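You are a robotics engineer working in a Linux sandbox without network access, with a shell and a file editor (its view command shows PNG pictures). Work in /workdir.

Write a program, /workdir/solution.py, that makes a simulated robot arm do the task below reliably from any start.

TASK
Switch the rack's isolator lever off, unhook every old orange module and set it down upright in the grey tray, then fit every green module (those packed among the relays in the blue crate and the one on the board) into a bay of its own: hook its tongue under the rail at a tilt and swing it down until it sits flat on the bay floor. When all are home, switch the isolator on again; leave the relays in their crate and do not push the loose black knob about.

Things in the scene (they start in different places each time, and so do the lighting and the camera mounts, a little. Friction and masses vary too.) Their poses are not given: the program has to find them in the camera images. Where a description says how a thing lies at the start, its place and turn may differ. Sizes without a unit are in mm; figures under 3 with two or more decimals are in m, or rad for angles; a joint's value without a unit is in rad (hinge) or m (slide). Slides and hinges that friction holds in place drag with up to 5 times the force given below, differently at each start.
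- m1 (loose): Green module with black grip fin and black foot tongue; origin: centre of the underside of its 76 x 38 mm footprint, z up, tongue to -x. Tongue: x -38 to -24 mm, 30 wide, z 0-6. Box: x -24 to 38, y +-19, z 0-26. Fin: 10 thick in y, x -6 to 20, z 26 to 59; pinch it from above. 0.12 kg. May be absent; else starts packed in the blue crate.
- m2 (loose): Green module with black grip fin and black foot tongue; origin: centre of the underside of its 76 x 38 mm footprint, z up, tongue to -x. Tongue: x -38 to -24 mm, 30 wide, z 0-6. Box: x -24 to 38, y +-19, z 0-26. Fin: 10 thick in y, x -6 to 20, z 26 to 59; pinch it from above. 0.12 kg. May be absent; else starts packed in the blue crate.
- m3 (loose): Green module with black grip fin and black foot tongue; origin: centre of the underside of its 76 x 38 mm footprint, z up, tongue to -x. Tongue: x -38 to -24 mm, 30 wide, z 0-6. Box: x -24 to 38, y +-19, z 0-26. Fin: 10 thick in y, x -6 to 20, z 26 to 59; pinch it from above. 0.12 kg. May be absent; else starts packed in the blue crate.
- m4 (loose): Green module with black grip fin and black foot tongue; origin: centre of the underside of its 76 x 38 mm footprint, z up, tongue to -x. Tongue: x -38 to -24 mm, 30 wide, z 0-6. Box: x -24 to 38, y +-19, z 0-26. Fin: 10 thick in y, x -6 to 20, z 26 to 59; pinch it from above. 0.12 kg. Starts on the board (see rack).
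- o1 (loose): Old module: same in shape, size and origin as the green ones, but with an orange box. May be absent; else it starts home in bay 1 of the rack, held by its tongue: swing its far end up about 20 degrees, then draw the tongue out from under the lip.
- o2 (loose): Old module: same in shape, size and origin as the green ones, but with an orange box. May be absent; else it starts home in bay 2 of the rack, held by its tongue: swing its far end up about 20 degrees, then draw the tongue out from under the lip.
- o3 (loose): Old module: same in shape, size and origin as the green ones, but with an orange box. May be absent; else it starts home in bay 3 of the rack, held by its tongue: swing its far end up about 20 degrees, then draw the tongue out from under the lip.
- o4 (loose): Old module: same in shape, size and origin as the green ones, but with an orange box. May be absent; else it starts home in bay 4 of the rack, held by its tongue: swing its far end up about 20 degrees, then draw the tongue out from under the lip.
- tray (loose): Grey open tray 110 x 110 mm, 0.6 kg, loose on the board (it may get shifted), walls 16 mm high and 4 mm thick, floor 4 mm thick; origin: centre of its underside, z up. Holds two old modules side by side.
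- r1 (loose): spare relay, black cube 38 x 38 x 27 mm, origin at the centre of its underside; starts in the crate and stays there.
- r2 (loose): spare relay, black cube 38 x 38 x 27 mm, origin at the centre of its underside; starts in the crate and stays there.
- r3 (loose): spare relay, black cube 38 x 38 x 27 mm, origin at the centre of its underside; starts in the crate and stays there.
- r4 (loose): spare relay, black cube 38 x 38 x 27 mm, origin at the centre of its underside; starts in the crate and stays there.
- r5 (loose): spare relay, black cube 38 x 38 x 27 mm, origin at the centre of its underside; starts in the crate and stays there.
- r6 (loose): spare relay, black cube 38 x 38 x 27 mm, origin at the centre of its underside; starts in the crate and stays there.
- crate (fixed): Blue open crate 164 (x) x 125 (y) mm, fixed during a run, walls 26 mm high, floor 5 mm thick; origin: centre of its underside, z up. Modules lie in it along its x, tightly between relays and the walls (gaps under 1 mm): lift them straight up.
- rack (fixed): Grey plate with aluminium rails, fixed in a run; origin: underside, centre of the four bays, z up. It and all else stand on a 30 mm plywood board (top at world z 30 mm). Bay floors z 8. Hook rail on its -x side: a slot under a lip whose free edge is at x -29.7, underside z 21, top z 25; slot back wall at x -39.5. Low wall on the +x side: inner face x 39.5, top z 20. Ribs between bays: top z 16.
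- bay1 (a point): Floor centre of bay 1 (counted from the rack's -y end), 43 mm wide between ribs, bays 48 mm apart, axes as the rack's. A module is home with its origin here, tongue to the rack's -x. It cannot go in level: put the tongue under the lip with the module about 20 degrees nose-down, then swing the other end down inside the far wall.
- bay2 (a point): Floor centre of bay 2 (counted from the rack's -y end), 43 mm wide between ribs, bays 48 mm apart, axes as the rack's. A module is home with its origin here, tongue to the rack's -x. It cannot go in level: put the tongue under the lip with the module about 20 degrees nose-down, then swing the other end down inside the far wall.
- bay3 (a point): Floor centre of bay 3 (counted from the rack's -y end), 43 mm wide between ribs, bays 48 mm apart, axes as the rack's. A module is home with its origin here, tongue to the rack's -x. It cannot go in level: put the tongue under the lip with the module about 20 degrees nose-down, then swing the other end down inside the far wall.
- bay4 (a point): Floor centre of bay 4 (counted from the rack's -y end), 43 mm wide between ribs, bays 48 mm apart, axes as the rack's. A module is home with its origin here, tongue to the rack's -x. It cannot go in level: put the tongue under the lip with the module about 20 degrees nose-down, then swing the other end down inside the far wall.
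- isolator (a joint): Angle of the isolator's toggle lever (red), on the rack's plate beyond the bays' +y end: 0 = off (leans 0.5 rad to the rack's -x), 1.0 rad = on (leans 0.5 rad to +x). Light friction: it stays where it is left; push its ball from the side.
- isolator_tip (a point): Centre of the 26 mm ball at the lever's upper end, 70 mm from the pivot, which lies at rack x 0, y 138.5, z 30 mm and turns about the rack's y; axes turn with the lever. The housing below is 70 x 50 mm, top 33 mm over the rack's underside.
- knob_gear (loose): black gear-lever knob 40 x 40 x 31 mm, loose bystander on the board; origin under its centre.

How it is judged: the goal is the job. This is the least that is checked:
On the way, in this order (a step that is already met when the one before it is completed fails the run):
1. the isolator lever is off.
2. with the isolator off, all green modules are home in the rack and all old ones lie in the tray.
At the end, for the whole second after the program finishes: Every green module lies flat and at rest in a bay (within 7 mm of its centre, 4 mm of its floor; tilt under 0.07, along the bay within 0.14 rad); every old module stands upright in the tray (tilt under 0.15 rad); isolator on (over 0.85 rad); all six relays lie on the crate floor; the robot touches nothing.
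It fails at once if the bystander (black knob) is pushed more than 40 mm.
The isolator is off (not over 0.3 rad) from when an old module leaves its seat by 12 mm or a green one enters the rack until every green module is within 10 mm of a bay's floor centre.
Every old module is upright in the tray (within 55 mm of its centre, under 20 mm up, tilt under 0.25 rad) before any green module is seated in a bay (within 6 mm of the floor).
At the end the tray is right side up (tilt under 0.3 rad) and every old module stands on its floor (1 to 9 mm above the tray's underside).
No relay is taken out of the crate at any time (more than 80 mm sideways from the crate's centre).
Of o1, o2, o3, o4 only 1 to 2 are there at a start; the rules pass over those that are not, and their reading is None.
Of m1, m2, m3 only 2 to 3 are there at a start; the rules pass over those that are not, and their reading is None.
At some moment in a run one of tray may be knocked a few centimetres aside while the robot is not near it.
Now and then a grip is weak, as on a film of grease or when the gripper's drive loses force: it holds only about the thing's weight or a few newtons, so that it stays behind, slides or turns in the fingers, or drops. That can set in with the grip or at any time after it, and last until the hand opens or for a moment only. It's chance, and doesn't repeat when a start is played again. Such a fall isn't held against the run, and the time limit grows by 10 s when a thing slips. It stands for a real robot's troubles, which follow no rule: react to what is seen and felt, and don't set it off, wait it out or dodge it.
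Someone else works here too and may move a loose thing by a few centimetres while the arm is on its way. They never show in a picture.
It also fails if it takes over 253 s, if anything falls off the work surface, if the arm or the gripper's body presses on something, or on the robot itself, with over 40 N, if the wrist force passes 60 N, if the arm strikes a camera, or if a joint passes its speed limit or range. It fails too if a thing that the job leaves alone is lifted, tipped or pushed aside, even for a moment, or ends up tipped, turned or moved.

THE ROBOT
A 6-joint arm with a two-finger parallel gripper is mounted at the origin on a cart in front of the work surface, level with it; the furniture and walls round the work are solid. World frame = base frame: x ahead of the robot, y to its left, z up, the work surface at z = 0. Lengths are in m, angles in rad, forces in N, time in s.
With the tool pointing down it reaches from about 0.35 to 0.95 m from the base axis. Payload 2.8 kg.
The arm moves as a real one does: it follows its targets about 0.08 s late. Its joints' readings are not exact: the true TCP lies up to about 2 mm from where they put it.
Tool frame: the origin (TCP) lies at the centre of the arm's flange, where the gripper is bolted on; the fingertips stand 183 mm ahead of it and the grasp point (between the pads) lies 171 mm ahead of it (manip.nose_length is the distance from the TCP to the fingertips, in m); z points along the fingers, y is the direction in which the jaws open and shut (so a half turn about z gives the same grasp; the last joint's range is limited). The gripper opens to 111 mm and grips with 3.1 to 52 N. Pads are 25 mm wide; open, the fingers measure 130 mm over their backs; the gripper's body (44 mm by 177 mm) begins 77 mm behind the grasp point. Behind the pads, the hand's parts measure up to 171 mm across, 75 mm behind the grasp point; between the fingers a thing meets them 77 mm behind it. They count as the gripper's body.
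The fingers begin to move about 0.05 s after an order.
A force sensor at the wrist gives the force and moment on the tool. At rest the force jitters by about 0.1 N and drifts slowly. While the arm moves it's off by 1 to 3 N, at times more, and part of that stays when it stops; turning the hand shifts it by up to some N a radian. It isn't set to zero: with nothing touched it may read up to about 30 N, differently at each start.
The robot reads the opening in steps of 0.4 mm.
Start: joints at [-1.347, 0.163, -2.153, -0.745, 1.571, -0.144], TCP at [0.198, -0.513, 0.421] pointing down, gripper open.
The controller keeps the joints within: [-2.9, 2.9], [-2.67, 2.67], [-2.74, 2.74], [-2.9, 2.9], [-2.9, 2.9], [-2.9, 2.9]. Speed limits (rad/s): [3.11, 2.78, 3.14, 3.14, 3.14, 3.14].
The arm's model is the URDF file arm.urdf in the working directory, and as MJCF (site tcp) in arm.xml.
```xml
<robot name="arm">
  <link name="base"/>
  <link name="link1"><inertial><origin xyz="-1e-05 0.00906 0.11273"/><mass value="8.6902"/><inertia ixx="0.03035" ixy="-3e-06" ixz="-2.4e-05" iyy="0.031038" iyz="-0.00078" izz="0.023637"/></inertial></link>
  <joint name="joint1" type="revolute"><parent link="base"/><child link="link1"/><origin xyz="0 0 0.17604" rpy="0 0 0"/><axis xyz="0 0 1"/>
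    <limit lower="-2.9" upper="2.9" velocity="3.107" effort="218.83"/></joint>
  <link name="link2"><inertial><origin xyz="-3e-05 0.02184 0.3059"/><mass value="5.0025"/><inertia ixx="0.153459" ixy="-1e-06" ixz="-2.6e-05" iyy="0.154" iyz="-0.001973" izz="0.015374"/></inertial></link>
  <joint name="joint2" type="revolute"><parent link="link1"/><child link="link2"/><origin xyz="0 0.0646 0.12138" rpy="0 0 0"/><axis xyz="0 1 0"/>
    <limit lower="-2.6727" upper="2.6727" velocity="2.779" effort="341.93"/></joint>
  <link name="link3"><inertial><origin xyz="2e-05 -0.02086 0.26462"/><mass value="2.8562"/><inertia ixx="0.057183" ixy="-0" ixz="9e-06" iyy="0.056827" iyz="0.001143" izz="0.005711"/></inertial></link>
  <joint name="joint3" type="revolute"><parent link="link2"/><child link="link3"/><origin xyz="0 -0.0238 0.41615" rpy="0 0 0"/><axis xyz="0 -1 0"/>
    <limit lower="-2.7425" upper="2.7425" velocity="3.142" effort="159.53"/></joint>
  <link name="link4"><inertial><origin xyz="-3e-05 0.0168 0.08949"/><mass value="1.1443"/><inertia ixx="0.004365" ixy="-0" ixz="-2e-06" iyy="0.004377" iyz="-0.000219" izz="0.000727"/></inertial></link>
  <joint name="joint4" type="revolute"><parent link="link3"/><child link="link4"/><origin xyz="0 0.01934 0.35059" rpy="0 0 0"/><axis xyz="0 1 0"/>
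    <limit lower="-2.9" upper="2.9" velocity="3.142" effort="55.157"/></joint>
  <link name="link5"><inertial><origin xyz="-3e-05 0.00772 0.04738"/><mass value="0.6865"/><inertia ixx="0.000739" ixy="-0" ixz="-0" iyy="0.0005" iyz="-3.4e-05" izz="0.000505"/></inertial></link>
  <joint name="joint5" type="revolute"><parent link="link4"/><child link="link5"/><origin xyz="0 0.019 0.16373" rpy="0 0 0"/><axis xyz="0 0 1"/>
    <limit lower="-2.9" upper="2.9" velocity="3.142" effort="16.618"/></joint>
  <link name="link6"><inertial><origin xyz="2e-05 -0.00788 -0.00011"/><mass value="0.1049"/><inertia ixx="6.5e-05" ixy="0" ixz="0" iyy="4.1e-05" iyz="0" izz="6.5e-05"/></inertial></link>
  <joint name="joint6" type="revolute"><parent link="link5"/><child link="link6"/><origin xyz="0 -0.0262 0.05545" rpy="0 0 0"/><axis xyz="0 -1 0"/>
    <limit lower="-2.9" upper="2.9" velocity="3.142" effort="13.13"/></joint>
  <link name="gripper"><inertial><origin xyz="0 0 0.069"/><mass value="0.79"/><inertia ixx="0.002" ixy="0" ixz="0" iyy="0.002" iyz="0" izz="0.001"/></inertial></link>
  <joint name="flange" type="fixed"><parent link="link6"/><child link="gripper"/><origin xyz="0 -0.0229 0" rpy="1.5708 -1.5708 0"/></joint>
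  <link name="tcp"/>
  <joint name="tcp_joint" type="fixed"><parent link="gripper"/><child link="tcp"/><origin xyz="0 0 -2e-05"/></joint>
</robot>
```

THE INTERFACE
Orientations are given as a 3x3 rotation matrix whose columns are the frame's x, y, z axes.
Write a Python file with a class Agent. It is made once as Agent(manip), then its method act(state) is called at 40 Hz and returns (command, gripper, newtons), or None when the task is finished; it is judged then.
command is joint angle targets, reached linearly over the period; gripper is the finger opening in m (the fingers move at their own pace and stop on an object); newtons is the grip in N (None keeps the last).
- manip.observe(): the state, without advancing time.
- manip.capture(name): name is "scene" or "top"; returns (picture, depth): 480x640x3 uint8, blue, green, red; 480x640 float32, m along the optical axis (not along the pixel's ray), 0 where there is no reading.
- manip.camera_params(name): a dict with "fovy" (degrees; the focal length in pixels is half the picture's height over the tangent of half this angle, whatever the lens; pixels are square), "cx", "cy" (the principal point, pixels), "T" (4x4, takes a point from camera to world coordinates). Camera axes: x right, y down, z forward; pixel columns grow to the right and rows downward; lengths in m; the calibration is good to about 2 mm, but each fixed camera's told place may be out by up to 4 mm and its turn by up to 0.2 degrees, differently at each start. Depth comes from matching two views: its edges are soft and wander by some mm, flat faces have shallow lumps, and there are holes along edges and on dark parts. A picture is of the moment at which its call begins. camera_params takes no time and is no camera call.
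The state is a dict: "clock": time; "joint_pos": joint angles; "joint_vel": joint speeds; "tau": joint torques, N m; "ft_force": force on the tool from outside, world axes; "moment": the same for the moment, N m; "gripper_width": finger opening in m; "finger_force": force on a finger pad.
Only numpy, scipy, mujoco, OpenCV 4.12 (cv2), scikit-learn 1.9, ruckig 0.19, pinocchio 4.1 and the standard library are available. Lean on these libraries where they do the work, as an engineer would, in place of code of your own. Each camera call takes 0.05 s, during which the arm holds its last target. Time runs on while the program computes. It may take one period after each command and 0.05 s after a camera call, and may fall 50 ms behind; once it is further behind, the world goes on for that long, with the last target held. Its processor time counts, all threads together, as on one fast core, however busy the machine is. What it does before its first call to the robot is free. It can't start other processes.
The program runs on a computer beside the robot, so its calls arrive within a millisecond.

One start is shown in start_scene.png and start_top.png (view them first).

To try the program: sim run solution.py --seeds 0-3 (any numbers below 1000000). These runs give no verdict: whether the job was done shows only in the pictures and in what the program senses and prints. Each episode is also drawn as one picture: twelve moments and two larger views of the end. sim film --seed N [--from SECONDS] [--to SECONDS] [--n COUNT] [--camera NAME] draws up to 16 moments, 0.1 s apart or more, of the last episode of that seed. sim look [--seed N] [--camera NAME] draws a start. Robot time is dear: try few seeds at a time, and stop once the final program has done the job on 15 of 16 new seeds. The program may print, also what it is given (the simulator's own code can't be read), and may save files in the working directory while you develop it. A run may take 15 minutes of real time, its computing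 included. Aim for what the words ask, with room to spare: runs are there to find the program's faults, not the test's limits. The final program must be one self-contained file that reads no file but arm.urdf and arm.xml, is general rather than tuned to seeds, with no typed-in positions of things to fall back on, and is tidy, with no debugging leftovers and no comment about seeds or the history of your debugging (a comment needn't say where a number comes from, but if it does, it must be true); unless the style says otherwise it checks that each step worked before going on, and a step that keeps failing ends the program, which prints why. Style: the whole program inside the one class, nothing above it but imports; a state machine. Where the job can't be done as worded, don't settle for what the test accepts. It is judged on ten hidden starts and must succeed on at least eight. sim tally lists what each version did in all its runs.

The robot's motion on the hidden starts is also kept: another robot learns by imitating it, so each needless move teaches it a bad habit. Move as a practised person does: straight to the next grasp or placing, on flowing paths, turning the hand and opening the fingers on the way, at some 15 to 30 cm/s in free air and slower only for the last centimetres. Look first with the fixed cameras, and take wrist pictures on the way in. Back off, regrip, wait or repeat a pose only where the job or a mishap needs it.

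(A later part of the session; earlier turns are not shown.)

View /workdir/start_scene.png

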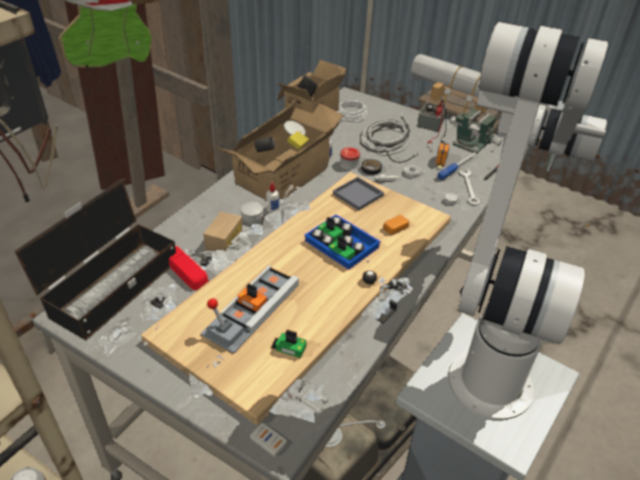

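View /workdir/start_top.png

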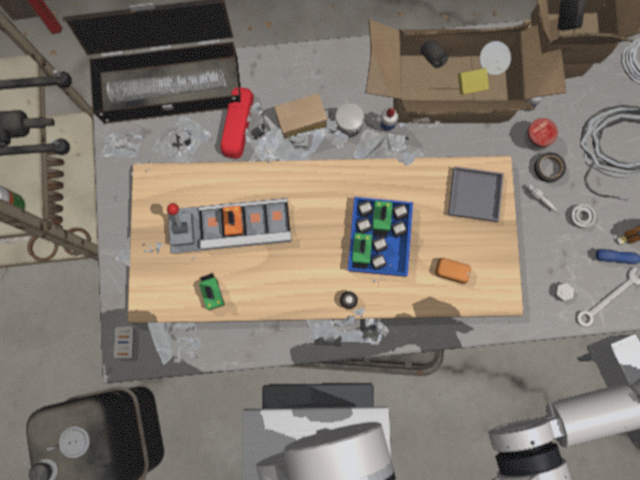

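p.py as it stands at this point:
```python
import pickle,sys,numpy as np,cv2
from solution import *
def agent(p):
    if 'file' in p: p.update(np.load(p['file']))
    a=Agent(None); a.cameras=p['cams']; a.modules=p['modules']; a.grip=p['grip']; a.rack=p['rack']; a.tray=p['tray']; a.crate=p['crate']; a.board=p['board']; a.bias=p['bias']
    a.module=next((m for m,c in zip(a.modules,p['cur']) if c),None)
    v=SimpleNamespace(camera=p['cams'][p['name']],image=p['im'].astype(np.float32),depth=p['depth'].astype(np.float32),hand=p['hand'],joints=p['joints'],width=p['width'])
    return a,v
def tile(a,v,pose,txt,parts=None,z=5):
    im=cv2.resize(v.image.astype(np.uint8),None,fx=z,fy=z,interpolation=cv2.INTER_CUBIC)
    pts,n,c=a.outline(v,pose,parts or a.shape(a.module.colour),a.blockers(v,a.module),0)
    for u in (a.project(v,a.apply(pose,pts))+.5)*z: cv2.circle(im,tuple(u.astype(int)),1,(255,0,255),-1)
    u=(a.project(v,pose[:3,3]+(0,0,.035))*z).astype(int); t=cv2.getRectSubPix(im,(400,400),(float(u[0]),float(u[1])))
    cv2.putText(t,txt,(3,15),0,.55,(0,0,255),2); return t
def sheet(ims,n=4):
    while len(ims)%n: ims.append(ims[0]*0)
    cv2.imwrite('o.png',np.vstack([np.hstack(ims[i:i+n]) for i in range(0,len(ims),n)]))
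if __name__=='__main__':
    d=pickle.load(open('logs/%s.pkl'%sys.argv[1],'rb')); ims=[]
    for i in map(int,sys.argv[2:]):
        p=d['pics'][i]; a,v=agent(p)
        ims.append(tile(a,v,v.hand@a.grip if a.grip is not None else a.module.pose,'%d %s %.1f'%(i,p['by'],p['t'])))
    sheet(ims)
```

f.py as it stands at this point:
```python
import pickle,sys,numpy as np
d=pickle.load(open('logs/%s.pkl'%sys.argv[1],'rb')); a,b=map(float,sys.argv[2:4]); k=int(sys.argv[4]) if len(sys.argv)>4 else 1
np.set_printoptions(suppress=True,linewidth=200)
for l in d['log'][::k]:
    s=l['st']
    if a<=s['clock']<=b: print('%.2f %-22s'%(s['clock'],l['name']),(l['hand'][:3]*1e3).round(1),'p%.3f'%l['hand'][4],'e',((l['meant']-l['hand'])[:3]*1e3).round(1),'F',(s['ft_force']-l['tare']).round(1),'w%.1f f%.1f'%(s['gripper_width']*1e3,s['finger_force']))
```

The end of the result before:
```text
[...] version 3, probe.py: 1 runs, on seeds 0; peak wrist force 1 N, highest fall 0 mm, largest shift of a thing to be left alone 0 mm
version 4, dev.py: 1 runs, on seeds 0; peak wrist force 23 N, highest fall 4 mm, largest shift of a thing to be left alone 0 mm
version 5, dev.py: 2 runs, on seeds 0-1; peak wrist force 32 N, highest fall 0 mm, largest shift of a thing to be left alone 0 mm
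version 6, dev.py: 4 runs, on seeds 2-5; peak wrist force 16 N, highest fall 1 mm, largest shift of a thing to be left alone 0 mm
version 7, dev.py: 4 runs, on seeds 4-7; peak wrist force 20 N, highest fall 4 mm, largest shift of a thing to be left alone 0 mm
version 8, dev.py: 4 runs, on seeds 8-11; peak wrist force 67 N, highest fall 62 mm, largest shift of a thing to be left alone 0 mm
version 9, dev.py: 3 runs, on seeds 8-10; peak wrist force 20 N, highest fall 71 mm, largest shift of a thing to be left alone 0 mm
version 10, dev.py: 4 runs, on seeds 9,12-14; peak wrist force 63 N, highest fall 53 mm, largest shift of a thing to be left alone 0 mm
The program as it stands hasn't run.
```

```bash
cd /workdir && cat > s14.py <<'E'
from p import *
import time
d=pickle.load(open('logs/247714.pkl','rb'))
for i,p in enumerate(d['pics']): print(i,p['name'],p['by'],round(p['t'],1))
a,t0=agent(d['pics'][0]); 
a,top=agent(d['pics'][14]); _,sc=agent(d['pics'][15])
a0,_=agent(d['pics'][0]); a0.rack=a.rack; a0.modules=[]; a.decoys=a0.find_decoys(t0)
views=[top,sc]
oh=a.has_fin
def hf(v,p):
    r=oh(v,p); print('  fin',r,a.vector(p).round(3)); return r
a.has_fin=hf
oa=a.agreement
def ag(*x):
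    r=oa(*x); print('agree',round(r,2),a.vector(x[2]).round(3)); return r
a.agreement=ag
orf=a.refine
def rf(*x):
    r=orf(*x); print('share',round(r[1],2),end=' '); return r
a.refine=rf
print(a.search_free(views,[a.module]))
E
python s14.py
```

```bash
cd /workdir && tail -40 logs/253318.txt; python - <<'E'
import pickle
d=pickle.load(open('logs/253318.pkl','rb'))
n=None
for l in d['log']:
    if l['name']!=n: n=l['name']; print('%.2f'%l['st']['clock'],n,end='; ')
E
```

```text
0 top survey 0.0
1 scene survey 0.0
2 scene switch 6.1
3 scene grasp 6.9
4 scene grasp 8.7
5 scene recover 12.5
6 top recover 14.0
7 scene recover 14.0
8 scene grasp 17.1
9 scene stow 20.8
10 scene check 22.6
11 scene grasp 24.9
12 scene grasp 26.1
13 scene recover 30.2
14 top recover 31.9
15 scene recover 31.9
16 top recover 33.8
17 scene recover 33.8
share 0.82 share 0.89 agree 0.73 [ 0.439 -0.245  0.063 -1.019 -1.105 -3.127]
  fin False [ 0.439 -0.245  0.063 -1.019 -1.105 -3.127]
share 0.77 share 0.79 agree 0.71 [ 0.436 -0.24   0.063 -1.012 -1.277 -3.136]
  fin False [ 0.436 -0.24   0.063 -1.012 -1.277 -3.136]
share 0.65 share 0.93 agree 0.75 [ 0.438 -0.244  0.064 -1.024 -1.068 -3.124]
  fin False [ 0.438 -0.244  0.064 -1.024 -1.068 -3.124]
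share 0.55 share 0.6 agree 0.54 [ 0.453 -0.267  0.049 -1.012 -1.155 -0.002]
  fin False [ 0.453 -0.267  0.049 -1.012 -1.155 -0.002]
share 0.64 share 0.59 agree 0.51 [ 0.442 -0.249  0.08   2.163 -0.664 -0.066]
  fin False [ 0.442 -0.249  0.08   2.163 -0.664 -0.066]
share 0.54 share 0.59 agree 0.52 [ 0.449 -0.264  0.051 -0.984 -1.069 -0.088]
  fin False [ 0.449 -0.264  0.051 -0.984 -1.069 -0.088]
share 0.74 share 0.68 agree 0.7 [ 0.447 -0.259  0.087  2.119 -0.088  3.09 ]
  fin False [ 0.447 -0.259  0.087  2.119 -0.088  3.09 ]
share 0.51 share 0.56 agree 0.58 [ 0.453 -0.244  0.062 -1.014 -1.262  1.934]
  fin False [ 0.453 -0.244  0.062 -1.014 -1.262  1.934]
share 0.58 share 0.52 agree 0.58 [ 0.43  -0.254  0.062 -1.024 -1.055 -1.894]
share 0.67 share 0.65 agree 0.67 [ 0.448 -0.26   0.075  2.118  0.429 -3.098]
  fin False [ 0.448 -0.26   0.075  2.118  0.429 -3.098]
share 0.93 share 0.94 agree 0.33 [ 0.442 -0.383  0.033 -0.584  0.005  0.008]
  fin True [ 0.442 -0.383  0.033 -0.584  0.005  0.008]
share 0.94 share 0.95 agree 0.33 [ 0.442 -0.383  0.033 -0.583  0.006  0.008]
  fin True [ 0.442 -0.383  0.033 -0.583  0.006  0.008]
share 0.93 share 0.94 agree 0.3 [ 0.454 -0.391  0.033 -3.725 -0.005 -0.008]
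share 0.93 share 0.97 agree 0.3 [ 4.540e-01 -3.910e-01  3.300e-02 -3.726e+00 -3.000e-03 -8.000e-03]
[[ 8.34719978e-01  5.50674639e-01  2.44694135e-05  4.41946160e-01]
 [-5.50647090e-01  8.34678661e-01 -9.96568348e-03 -3.83402203e-01]
 [-5.50827325e-03  8.30508108e-03  9.99950341e-01  3.33524958e-02]
 [ 0.00000000e+00  0.00000000e+00  0.00000000e+00  1.00000000e+00]]
```

```text
73.97    crowd box_grasp 8
83.33 LOOK 32 top recover
83.33 LOOK 33 scene recover
83.33   search grey [ 0. -0.  0.] 0.505
83.33   refine fit_tray d [ 0. -0.  0.] [ 0.     0.    -0.001] share 1.0
83.33   refine find_again d [0.3 1.2 1. ] [-0.002 -0.004 -0.003] share 0.953
83.33   refine find_again d [0.7 1.5 1. ] [-0.006 -0.011  0.012] share 0.974
83.33   refine find_again d [ 6.8 -1.  -4.7] [-0.035  0.019 -0.016] share 0.878
83.33    agree 0.542
83.33   refine find_again d [-0.2 -0.6  0.2] [-0.012  0.01  -0.014] share 0.952
83.33   refine find_again d [-0.7 -0.2  0.7] [-0.004  0.006 -0.008] share 0.938
83.33   refine find_again d [-0.7 -0.3  0.6] [-0.007  0.016 -0.   ] share 0.923
83.33    crowd box_grasp 19
83.33    crowd box_grasp 19
91.50 LOOK 34 top recover
91.50 LOOK 35 scene recover
91.50   search grey [ 0.1 -2.3 -0. ] 0.648
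91.50   refine fit_tray d [-1.9  1.5  0. ] [0.    0.    0.001] share 1.0
91.50   refine find_again d [0.2 1.3 1.1] [-0.001 -0.002 -0.006] share 0.966
91.50   refine find_again d [0.3 1.3 0.9] [-0.01   0.001 -0.004] share 0.939
91.50   refine find_again d [0.1 0.8 0.3] [0.029 0.    0.033] share 0.919
91.50    agree 0.547
91.50   refine find_again d [-0.3 -0.6  0.4] [-0.012  0.013 -0.003] share 0.966
91.50   refine find_again d [-0.7  0.1  0.8] [ 0.002  0.005 -0.008] share 0.938
91.50   refine find_again d [-0.6 -0.1  0.6] [-0.001  0.016  0.001] share 0.945
91.50    crowd box_grasp 24
91.50    crowd box_grasp 24
100.60 LOOK 36 top recover
100.60 LOOK 37 scene recover
100.60   search grey [ 0.1 -2.3 -0. ] 0.644
100.60   refine fit_tray d [-1.7  1.5  0. ] [ 0.     0.    -0.001] share 1.0
100.60   refine find_again d [0.3 1.4 1.1] [-0.002 -0.002 -0.005] share 0.973
100.60   refine find_again d [0.2 1.5 1. ] [-0.007  0.004 -0.008] share 0.932
100.60   refine find_again d [ 0. -0. -0.] [-0.003  0.    -0.003] share 0.933
100.60    agree 0.545
100.60   refine find_again d [-0.3 -0.7  0.4] [-0.016  0.008 -0.01 ] share 0.952
100.60   refine find_again d [-0.7 -0.1  0.7] [-0.001  0.008 -0.008] share 0.938
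100.60   refine find_again d [-0.6 -0.   0.6] [0.002 0.015 0.008] share 0.952
100.60    crowd box_grasp 23
100.60    crowd box_grasp 23
0.00 survey; 0.27 switch/travel; 3.77 switch; 5.17 switch/feel/feel; 5.97 switch; 6.52 grasp/travel; 7.24 grasp/reach_in; 8.44 grasp/close; 8.84 extract; 10.47 stow/travel; 11.62 recover/brake; 11.87 recover/release; 12.02 recover/travel; 13.49 recover; 13.64 grasp/travel; 16.96 grasp/reach_in; 18.58 grasp/close; 18.98 stow/travel; 21.08 stow; 21.16 stow/lower/lower; 22.11 stow/lower/lower/feel/feel; 22.51 stow/release; 22.66 check; 23.01 grasp/travel; 25.26 grasp/reach_in; 26.08 grasp/close; 26.46 extract; 28.08 stow/travel; 30.56 stow; 30.63 stow/lower/lower; 31.63 stow/lower/lower/feel/feel; 32.08 stow/release; 32.23 check; 32.58 grasp/travel; 33.63 grasp/reach_in; 34.46 grasp/close; 35.16 hook/travel; 36.56 recover/brake; 36.81 recover/release; 36.96 recover; 37.43 recover/travel; 38.98 recover; 39.13 grasp/travel; 41.98 grasp/reach_in; 43.98 grasp/close; 44.35 hook/travel; 45.40 hook/lower/lower; 46.42 hook/lower/lower/feel/feel; 47.02 seat; 47.48 seat/feel/feel; 47.95 seat; 49.25 seat/release; 49.40 check; 49.67 grasp/travel; 51.12 grasp/reach_in; 51.98 grasp/close; 52.35 hook/travel; 53.90 hook/lower/lower; 54.92 hook/lower/lower/feel/feel; 55.48 seat; 55.92 seat/feel/feel; 56.38 seat; 57.67 seat/release; 57.83 check; 58.10 grasp/travel; 59.50 grasp/reach_in; 60.35 grasp/close; 60.73 hook/travel; 62.27 hook/lower/lower; 63.30 hook/lower/lower/feel/feel; 63.85 seat; 64.30 seat/feel/feel; 64.78 seat; 66.08 seat/release; 66.22 check; 66.50 grasp/travel; 68.40 grasp/reach_in; 69.30 grasp/close; 69.70 hook/travel; 71.83 recover/brake; 72.08 recover/release; 72.22 recover/travel; 73.83 recover; 73.97 turn_up/travel; 77.33 turn_up/reach_in; 79.72 turn_up/close; 80.38 turn_up/park/travel; 80.40 recover/release; 80.55 recover; 81.50 recover/travel; 83.17 recover; 83.33 turn_up/travel; 85.17 turn_up/reach_in; 87.20 recover/release; 87.35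 recover; 88.17 recover/travel; 89.85 recover; 89.88 recover/release; 90.03 recover/travel; 91.33 recover; 91.50 turn_up/travel; 94.35 turn_up/reach_in; 96.33 recover/release; 96.47 recover; 97.28 recover/travel; 98.95 recover; 98.97 recover/release; 99.12 recover/travel; 100.42 recover; 100.60 turn_up/travel; 103.45 turn_up/reach_in; 105.42 ;
```

```bash
cd /workdir && cat > crop.py <<'E'
from p import *
d=pickle.load(open('logs/%s.pkl'%sys.argv[1],'rb')); pt=np.array(eval(sys.argv[2])); ims=[]
for i in map(int,sys.argv[3:]):
    a,v=agent(d['pics'][i]); u=a.project(v,pt)
    ims.append(cv2.resize(cv2.getRectSubPix(v.image.astype(np.uint8),(120,120),(float(u[0]),float(u[1]))),None,fx=4,fy=4,interpolation=cv2.INTER_CUBIC))
sheet(ims,len(ims))
E
python crop.py 247714 "(.44,-.25,.05)" 14 15; python f.py 253318 79.4 80.7; python f.py 253318 86.9 87.6;python f.py 253318 105.1 105.6
```

View /workdir/o.png

```text
79.40 turn_up/reach_in       [681.6 204.6  68.9] p-0.151 e [-0.3 -0.5 -0.1] F [ 0.1 -0.7 -0.5] w96.0 f0.0
79.42 turn_up/reach_in       [681.7 204.7  68. ] p-0.151 e [-0.3 -0.5 -0. ] F [-0.2 -1.  -0.6] w96.0 f0.0
79.45 turn_up/reach_in       [681.7 204.9  67.1] p-0.151 e [-0.3 -0.5 -0. ] F [-0.4 -1.4 -0.2] w96.0 f0.0
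79.47 turn_up/reach_in       [681.8 205.   66.2] p-0.151 e [-0.3 -0.5 -0. ] F [-0.5 -1.3 -0.4] w96.0 f0.0
79.50 turn_up/reach_in       [681.9 205.1  65.4] p-0.151 e [-0.3 -0.5 -0.1] F [-0.  -1.3 -0.3] w96.0 f0.0
79.53 turn_up/reach_in       [681.9 205.3  64.5] p-0.151 e [-0.3 -0.5 -0.1] F [-0.3 -1.1  0.3] w96.0 f0.0
79.55 turn_up/reach_in       [682.  205.4  63.7] p-0.151 e [-0.3 -0.6 -0. ] F [ 0.1 -1.3 -0.1] w96.0 f0.0
79.58 turn_up/reach_in       [682.  205.5  62.8] p-0.151 e [-0.3 -0.5 -0. ] F [-0.  -1.3 -0.2] w96.0 f0.0
79.60 turn_up/reach_in       [682.1 205.6  61.9] p-0.151 e [-0.3 -0.5 -0.1] F [-0.6 -0.7 -0.3] w96.0 f0.0
79.62 turn_up/reach_in       [682.1 205.8  61.1] p-0.151 e [-0.3 -0.5 -0.1] F [ 0.6 -1.1  0.3] w96.0 f0.0
79.65 turn_up/reach_in       [682.2 205.9  60.2] p-0.151 e [-0.3 -0.5 -0. ] F [ 0.3 -1.3  0.1] w96.0 f0.0
79.67 turn_up/reach_in       [682.2 206.   59.3] p-0.151 e [-0.3 -0.5 -0. ] F [ 0.1 -1.3 -0.1] w96.0 f0.0
79.70 turn_up/reach_in       [682.3 206.1  58.5] p-0.151 e [-0.3 -0.5 -0. ] F [-0.4 -1.1 -0.7] w96.0 f0.0
79.72 turn_up/close          [682.3 206.2  57.6] p-0.151 e [-0.3 -0.5 -0. ] F [-0.5  0.1 -0.4] w96.0 f0.0
79.75 turn_up/close          [682.4 206.3  56.9] p-0.151 e [-0.3 -0.5 -0.1] F [-0.2  0.  -0.2] w96.0 f0.0
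79.78 turn_up/close          [682.5 206.3  56.1] p-0.151 e [-0.4 -0.4 -0.1] F [-0.5  0.   0. ] w96.0 f0.0
79.80 turn_up/close          [682.6 206.4  55.6] p-0.151 e [-0.4 -0.3 -0.2] F [-0.4  0.5  0.5] w94.9 f0.4
79.83 turn_up/close          [682.6 206.5  55.1] p-0.151 e [-0.4 -0.4 -0.3] F [-2.7  4.   2.3] w93.5 f2.1
79.85 turn_up/close          [682.5 206.8  54.7] p-0.152 e [-0.3 -0.7 -0.3] F [-6.4  9.2  5.3] w91.0 f4.5
79.88 turn_up/close          [682.3 207.4  54.4] p-0.154 e [-0.1 -1.2 -0.3] F [-9.9 12.3  5.9] w88.4 f6.2
79.90 turn_up/close          [682.  208.   54.3] p-0.154 e [ 0.2 -1.7 -0.4] F [-17.1   8.3   8.2] w86.6 f8.9
79.92 turn_up/close          [681.5 208.5  54.1] p-0.154 e [ 0.5 -2.1 -0.3] F [-19.    5.6  13.4] w84.8 f10.1
79.95 turn_up/close          [680.9 209.1  53.9] p-0.153 e [ 0.8 -2.5 -0.2] F [-21.4   3.8  16.9] w83.0 f10.6
79.97 turn_up/close          [680.5 209.6  53.9] p-0.153 e [ 1.  -2.8 -0.2] F [-22.5   1.8  16.1] w81.9 f10.3
80.00 turn_up/close          [680.1 209.9  53.8] p-0.153 e [ 1.1 -2.9 -0.2] F [-23.1   1.3  17. ] w80.9 f10.5
80.03 turn_up/close          [679.7 210.2  53.7] p-0.153 e [ 1.1 -3.  -0.1] F [-22.9   1.7  18. ] w79.8 f10.6
80.05 turn_up/close          [678.8 211.8  53.4] p-0.156 e [ 1.7 -4.4  0.2] F [-19.2  28.2   8.2] w73.6 f15.9
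80.08 turn_up/close          [678.  213.2  53.3] p-0.158 e [ 2.2 -5.6  0.3] F [-17.8  25.5   6.8] w68.2 f12.4
80.10 turn_up/close          [678.  213.9  53.6] p-0.159 e [ 1.9 -6.1 -0. ] F [ 3.  27.7  1.6] w63.9 f36.9
80.12 turn_up/close          [678.4 214.3  54.2] p-0.161 e [ 1.2 -6.2 -0.6] F [ 3.5 25.4 -4.4] w62.1 f43.8
80.15 turn_up/close          [678.4 214.3  54.3] p-0.161 e [ 0.8 -6.  -0.6] F [ 4.1 24.6 -7.1] w62.1 f44.5
80.17 turn_up/close          [678.4 214.3  54.3] p-0.161 e [ 0.5 -5.7 -0.7] F [ 6.9 23.9 -7.4] w62.1 f44.7
80.20 turn_up/close          [678.4 214.2  54.3] p-0.161 e [ 0.2 -5.5 -0.7] F [ 7.8 24.2 -8.5] w62.1 f45.0
80.22 turn_up/close          [678.3 214.2  54.3] p-0.161 e [-0.1 -5.2 -0.7] F [ 9.6 25.1 -9.2] w62.1 f45.9
80.25 turn_up/close          [678.3 214.2  54.3] p-0.161 e [-0.3 -5.  -0.7] F [ 11.7  25.9 -10.9] w62.1 f46.9
80.28 turn_up/close          [678.3 214.1  54.4] p-0.162 e [-0.6 -4.8 -0.7] F [ 14.5  26.7 -12.3] w62.1 f48.0
80.30 turn_up/close          [678.2 214.1  54.4] p-0.162 e [-0.7 -4.7 -0.7] F [ 17.1  27.5 -12.3] w62.1 f49.1
80.33 turn_up/close          [678.2 214.1  54.4] p-0.162 e [-0.9 -4.5 -0.7] F [ 18.6  27.8 -12.3] w62.1 f49.9
80.35 turn_up/close          [678.2 214.1  54.4] p-0.162 e [-1.  -4.5 -0.7] F [ 18.4  28.1 -12.1] w62.1 f50.0
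80.38 turn_up/park/travel    [678.2 214.1  54.4] p-0.162 e [-1.1 -4.4 -0.7] F [ 18.1  28.  -12.1] w62.1 f50.0
80.40 recover/release        [678.2 214.1  54.4] p-0.162 e [-1.1 -4.4 -0.7] F [ 18.4  28.  -12. ] w62.1 f50.0
80.42 recover/release        [678.2 214.2  54.4] p-0.162 e [-1.1 -4.3 -0.7] F [ 18.3  27.5 -11.9] w62.1 f50.0
80.45 recover/release        [678.5 214.7  54.2] p-0.160 e [-0.7 -3.4 -0.6] F [ 1.9  7.4 -0.3] w62.1 f44.1
80.47 recover/release        [678.7 214.6  53.9] p-0.154 e [-0.4 -2.  -0.4] F [3.3 7.8 5.5] w63.2 f3.3
80.50 recover/release        [679.  214.1  54.1] p-0.153 e [-0.4 -0.7 -0.6] F [12.4  7.   5.1] w65.0 f5.8
80.53 recover/release        [678.6 214.   53.7] p-0.152 e [ 0.2 -0.1 -0.2] F [ 1.2  2.5 -0.2] w67.1 f1.4
80.55 recover                [678.5 213.6  53.4] p-0.150 e [0.5 0.7 0. ] F [-3.2 -4.7 -1.7] w69.7 f0.5
80.58 recover                [678.3 213.5  53. ] p-0.149 e [0.7 1.  0.4] F [-5.2 -4.2 -4. ] w72.6 f0.0
80.60 recover                [678.7 213.5  53.2] p-0.149 e [0.4 1.1 0.2] F [-4.1 -4.6 -2.7] w75.4 f0.0
80.62 recover                [679.1 213.6  53.4] p-0.149 e [ 0.1  1.1 -0. ] F [-3.9 -4.1 -3.2] w78.3 f0.0
80.65 recover                [679.3 213.6  53.6] p-0.149 e [-0.2  1.1 -0.1] F [-3.3 -3.8 -2.4] w80.9 f0.0
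80.67 recover                [679.2 213.6  53.5] p-0.148 e [0.  1.1 0.1] F [-4.7 -4.1 -4. ] w82.3 f0.0
80.70 recover                [679.2 213.6  53.9] p-0.148 e [-0.   1.1  0. ] F [-4.4 -4.5 -3.1] w83.0 f0.0
86.90 turn_up/reach_in       [677.9 210.9  81.9] p-0.151 e [-0.3 -0.6 -0.1] F [ 0.2 -1.5 -0.3] w96.0 f0.0
86.92 turn_up/reach_in       [677.9 211.1  81. ] p-0.151 e [-0.3 -0.6 -0. ] F [-0.1 -2.1 -0.1] w96.0 f0.0
86.95 turn_up/reach_in       [677.9 211.2  80.1] p-0.151 e [-0.3 -0.6 -0. ] F [ 0.1 -1.3 -0.2] w96.0 f0.0
86.97 turn_up/reach_in       [678.  211.3  79.3] p-0.151 e [-0.3 -0.6 -0. ] F [ 0.  -1.7 -0.3] w96.0 f0.0
87.00 turn_up/reach_in       [678.  211.4  78.4] p-0.151 e [-0.3 -0.6 -0.1] F [ 0.2 -1.4 -0.2] w96.0 f0.0
87.03 turn_up/reach_in       [678.1 211.6  77.5] p-0.151 e [-0.3 -0.6 -0.1] F [ 0.4 -1.5  0.4] w96.0 f0.0
87.05 turn_up/reach_in       [678.1 211.7  76.7] p-0.151 e [-0.3 -0.6 -0. ] F [ 0.1 -1.1 -0.1] w96.0 f0.0
87.08 turn_up/reach_in       [678.2 211.8  75.8] p-0.151 e [-0.3 -0.6 -0.1] F [-0.1 -1.4  0.1] w96.0 f0.0
87.10 turn_up/reach_in       [678.2 212.   74.9] p-0.151 e [-0.3 -0.6 -0. ] F [ 0.4 -1.7 -0.2] w96.0 f0.0
87.12 turn_up/reach_in       [678.2 212.1  74.1] p-0.151 e [-0.3 -0.6 -0. ] F [-0.  -1.4  0.1] w96.0 f0.0
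87.15 turn_up/reach_in       [678.3 212.2  73.2] p-0.151 e [-0.3 -0.6 -0.1] F [ 0.3 -0.9 -0.1] w96.0 f0.0
87.17 turn_up/reach_in       [678.4 212.4  72.4] p-0.151 e [-0.3 -0.6 -0.1] F [-1.7 -2.8  7.5] w96.0 f4.4
87.20 recover/release        [678.7 212.5  72. ] p-0.152 e [-0.7 -0.7 -0.6] F [-20.1 -11.7  31.1] w96.0 f16.5
87.22 recover/release        [679.  212.6  71.7] p-0.153 e [-0.9 -0.6 -1. ] F [-37.  -19.7  55.1] w96.0 f29.2
87.25 recover/release        [679.  212.5  71.9] p-0.153 e [-1.  -0.7 -0.6] F [-36.1 -16.5  44.2] w96.0 f23.4
87.28 recover/release        [679.2 212.3  72.1] p-0.153 e [-1.3 -0.6 -0.1] F [-22.6 -17.1  32.6] w97.1 f17.4
87.30 recover/release        [679.5 211.8  72.3] p-0.152 e [-1.7 -0.1  0.1] F [ -3.1 -15.6  24.5] w98.9 f13.3
87.33 recover/release        [679.8 211.4  72.7] p-0.151 e [-2.   0.3 -0.1] F [ 9.6 -9.2 10.3] w101.1 f5.0
87.35 recover                [679.5 211.6  73.1] p-0.151 e [-1.8  0.  -0.3] F [  5.8   8.  -15. ] w103.6 f1.6
87.38 recover                [679.3 211.7  73.4] p-0.151 e [-1.5 -0.2 -0.5] F [  4.    9.8 -17.3] w106.1 f0.0
87.40 recover                [679.  212.   73.7] p-0.151 e [-1.2 -0.5 -0.7] F [  3.5   9.9 -17.5] w107.9 f0.0
87.42 recover                [678.6 212.1  73.8] p-0.151 e [-0.9 -0.6 -0.8] F [  3.5   9.7 -17.3] w108.7 f0.0
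87.45 recover                [678.2 212.2  73.7] p-0.151 e [-0.4 -0.7 -0.6] F [  3.4   9.9 -17.5] w109.4 f0.0
87.47 recover                [677.6 212.1  73.6] p-0.150 e [ 0.1 -0.6 -0.4] F [  3.3  10.  -17.6] w109.4 f0.0
87.50 recover                [677.2 212.1  73.7] p-0.149 e [ 0.5 -0.6 -0.2] F [  3.6  10.4 -18.3] w109.7 f0.0
87.53 recover                [676.9 212.   74. ] p-0.149 e [ 0.8 -0.6 -0. ] F [  3.4  10.7 -17.8] w109.7 f0.0
87.55 recover                [676.8 211.7  74.6] p-0.149 e [ 0.8 -0.4  0. ] F [  3.4  10.7 -17.8] w109.7 f0.0
87.58 recover                [676.8 211.4  75.4] p-0.149 e [ 0.8 -0.2  0. ] F [  3.5  10.4 -18. ] w110.1 f0.0
87.60 recover                [676.9 211.   76.6] p-0.149 e [ 0.7 -0.  -0. ] F [  3.8  10.2 -18.3] w110.1 f0.0
105.10 turn_up/reach_in       [676.8 210.3  84.4] p-0.151 e [-0.4 -0.2 -0.1] F [ 0.3 -0.2 -0.1] w96.0 f0.0
105.12 turn_up/reach_in       [676.8 210.6  83.6] p-0.151 e [-0.4 -0.3 -0.1] F [ 0.3 -0.4 -0. ] w96.0 f0.0
105.15 turn_up/reach_in       [676.8 210.9  82.7] p-0.151 e [-0.3 -0.5 -0.1] F [ 0.6 -0.7 -0.5] w96.0 f0.0
105.17 turn_up/reach_in       [676.8 211.1  81.8] p-0.151 e [-0.3 -0.6 -0.1] F [-0.1 -0.3 -0.2] w96.0 f0.0
105.20 turn_up/reach_in       [676.9 211.2  81. ] p-0.151 e [-0.3 -0.6 -0.1] F [-0.3 -0.2 -0.2] w96.0 f0.0
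105.22 turn_up/reach_in       [677.  211.3  80.1] p-0.151 e [-0.3 -0.6 -0. ] F [-0.4  0.1 -0.4] w96.0 f0.0
105.25 turn_up/reach_in       [677.  211.4  79.2] p-0.151 e [-0.3 -0.6 -0. ] F [ 0.1 -0.3 -0.3] w96.0 f0.0
105.28 turn_up/reach_in       [677.1 211.5  78.3] p-0.151 e [-0.3 -0.5 -0. ] F [-0.1 -0.2 -0.4] w96.0 f0.0
105.30 turn_up/reach_in       [677.2 211.5  77.5] p-0.151 e [-0.3 -0.4 -0. ] F [-0.3 -0.5 -0. ] w96.0 f0.0
105.33 turn_up/reach_in       [677.3 211.5  76.6] p-0.151 e [-0.4 -0.3 -0.1] F [-0.4 -0.7  0.2] w96.0 f0.0
105.35 turn_up/reach_in       [677.4 211.5  75.8] p-0.151 e [-0.4 -0.2 -0.1] F [-0.7 -0.3  0.2] w96.0 f0.0
105.38 turn_up/reach_in       [677.5 211.5  74.9] p-0.151 e [-0.5 -0.1 -0.1] F [-0.8 -0.6 -0.1] w96.0 f0.0
105.40 turn_up/reach_in       [677.6 211.6  74. ] p-0.151 e [-0.5 -0.  -0.1] F [-1.5 -0.7  2.3] w96.0 f1.5
105.42                        [677.9 211.7  73.6] p-0.152 e [-0.7 -0.1 -0.5] F [-16.2  -5.8  24.5] w96.0 f12.6
```

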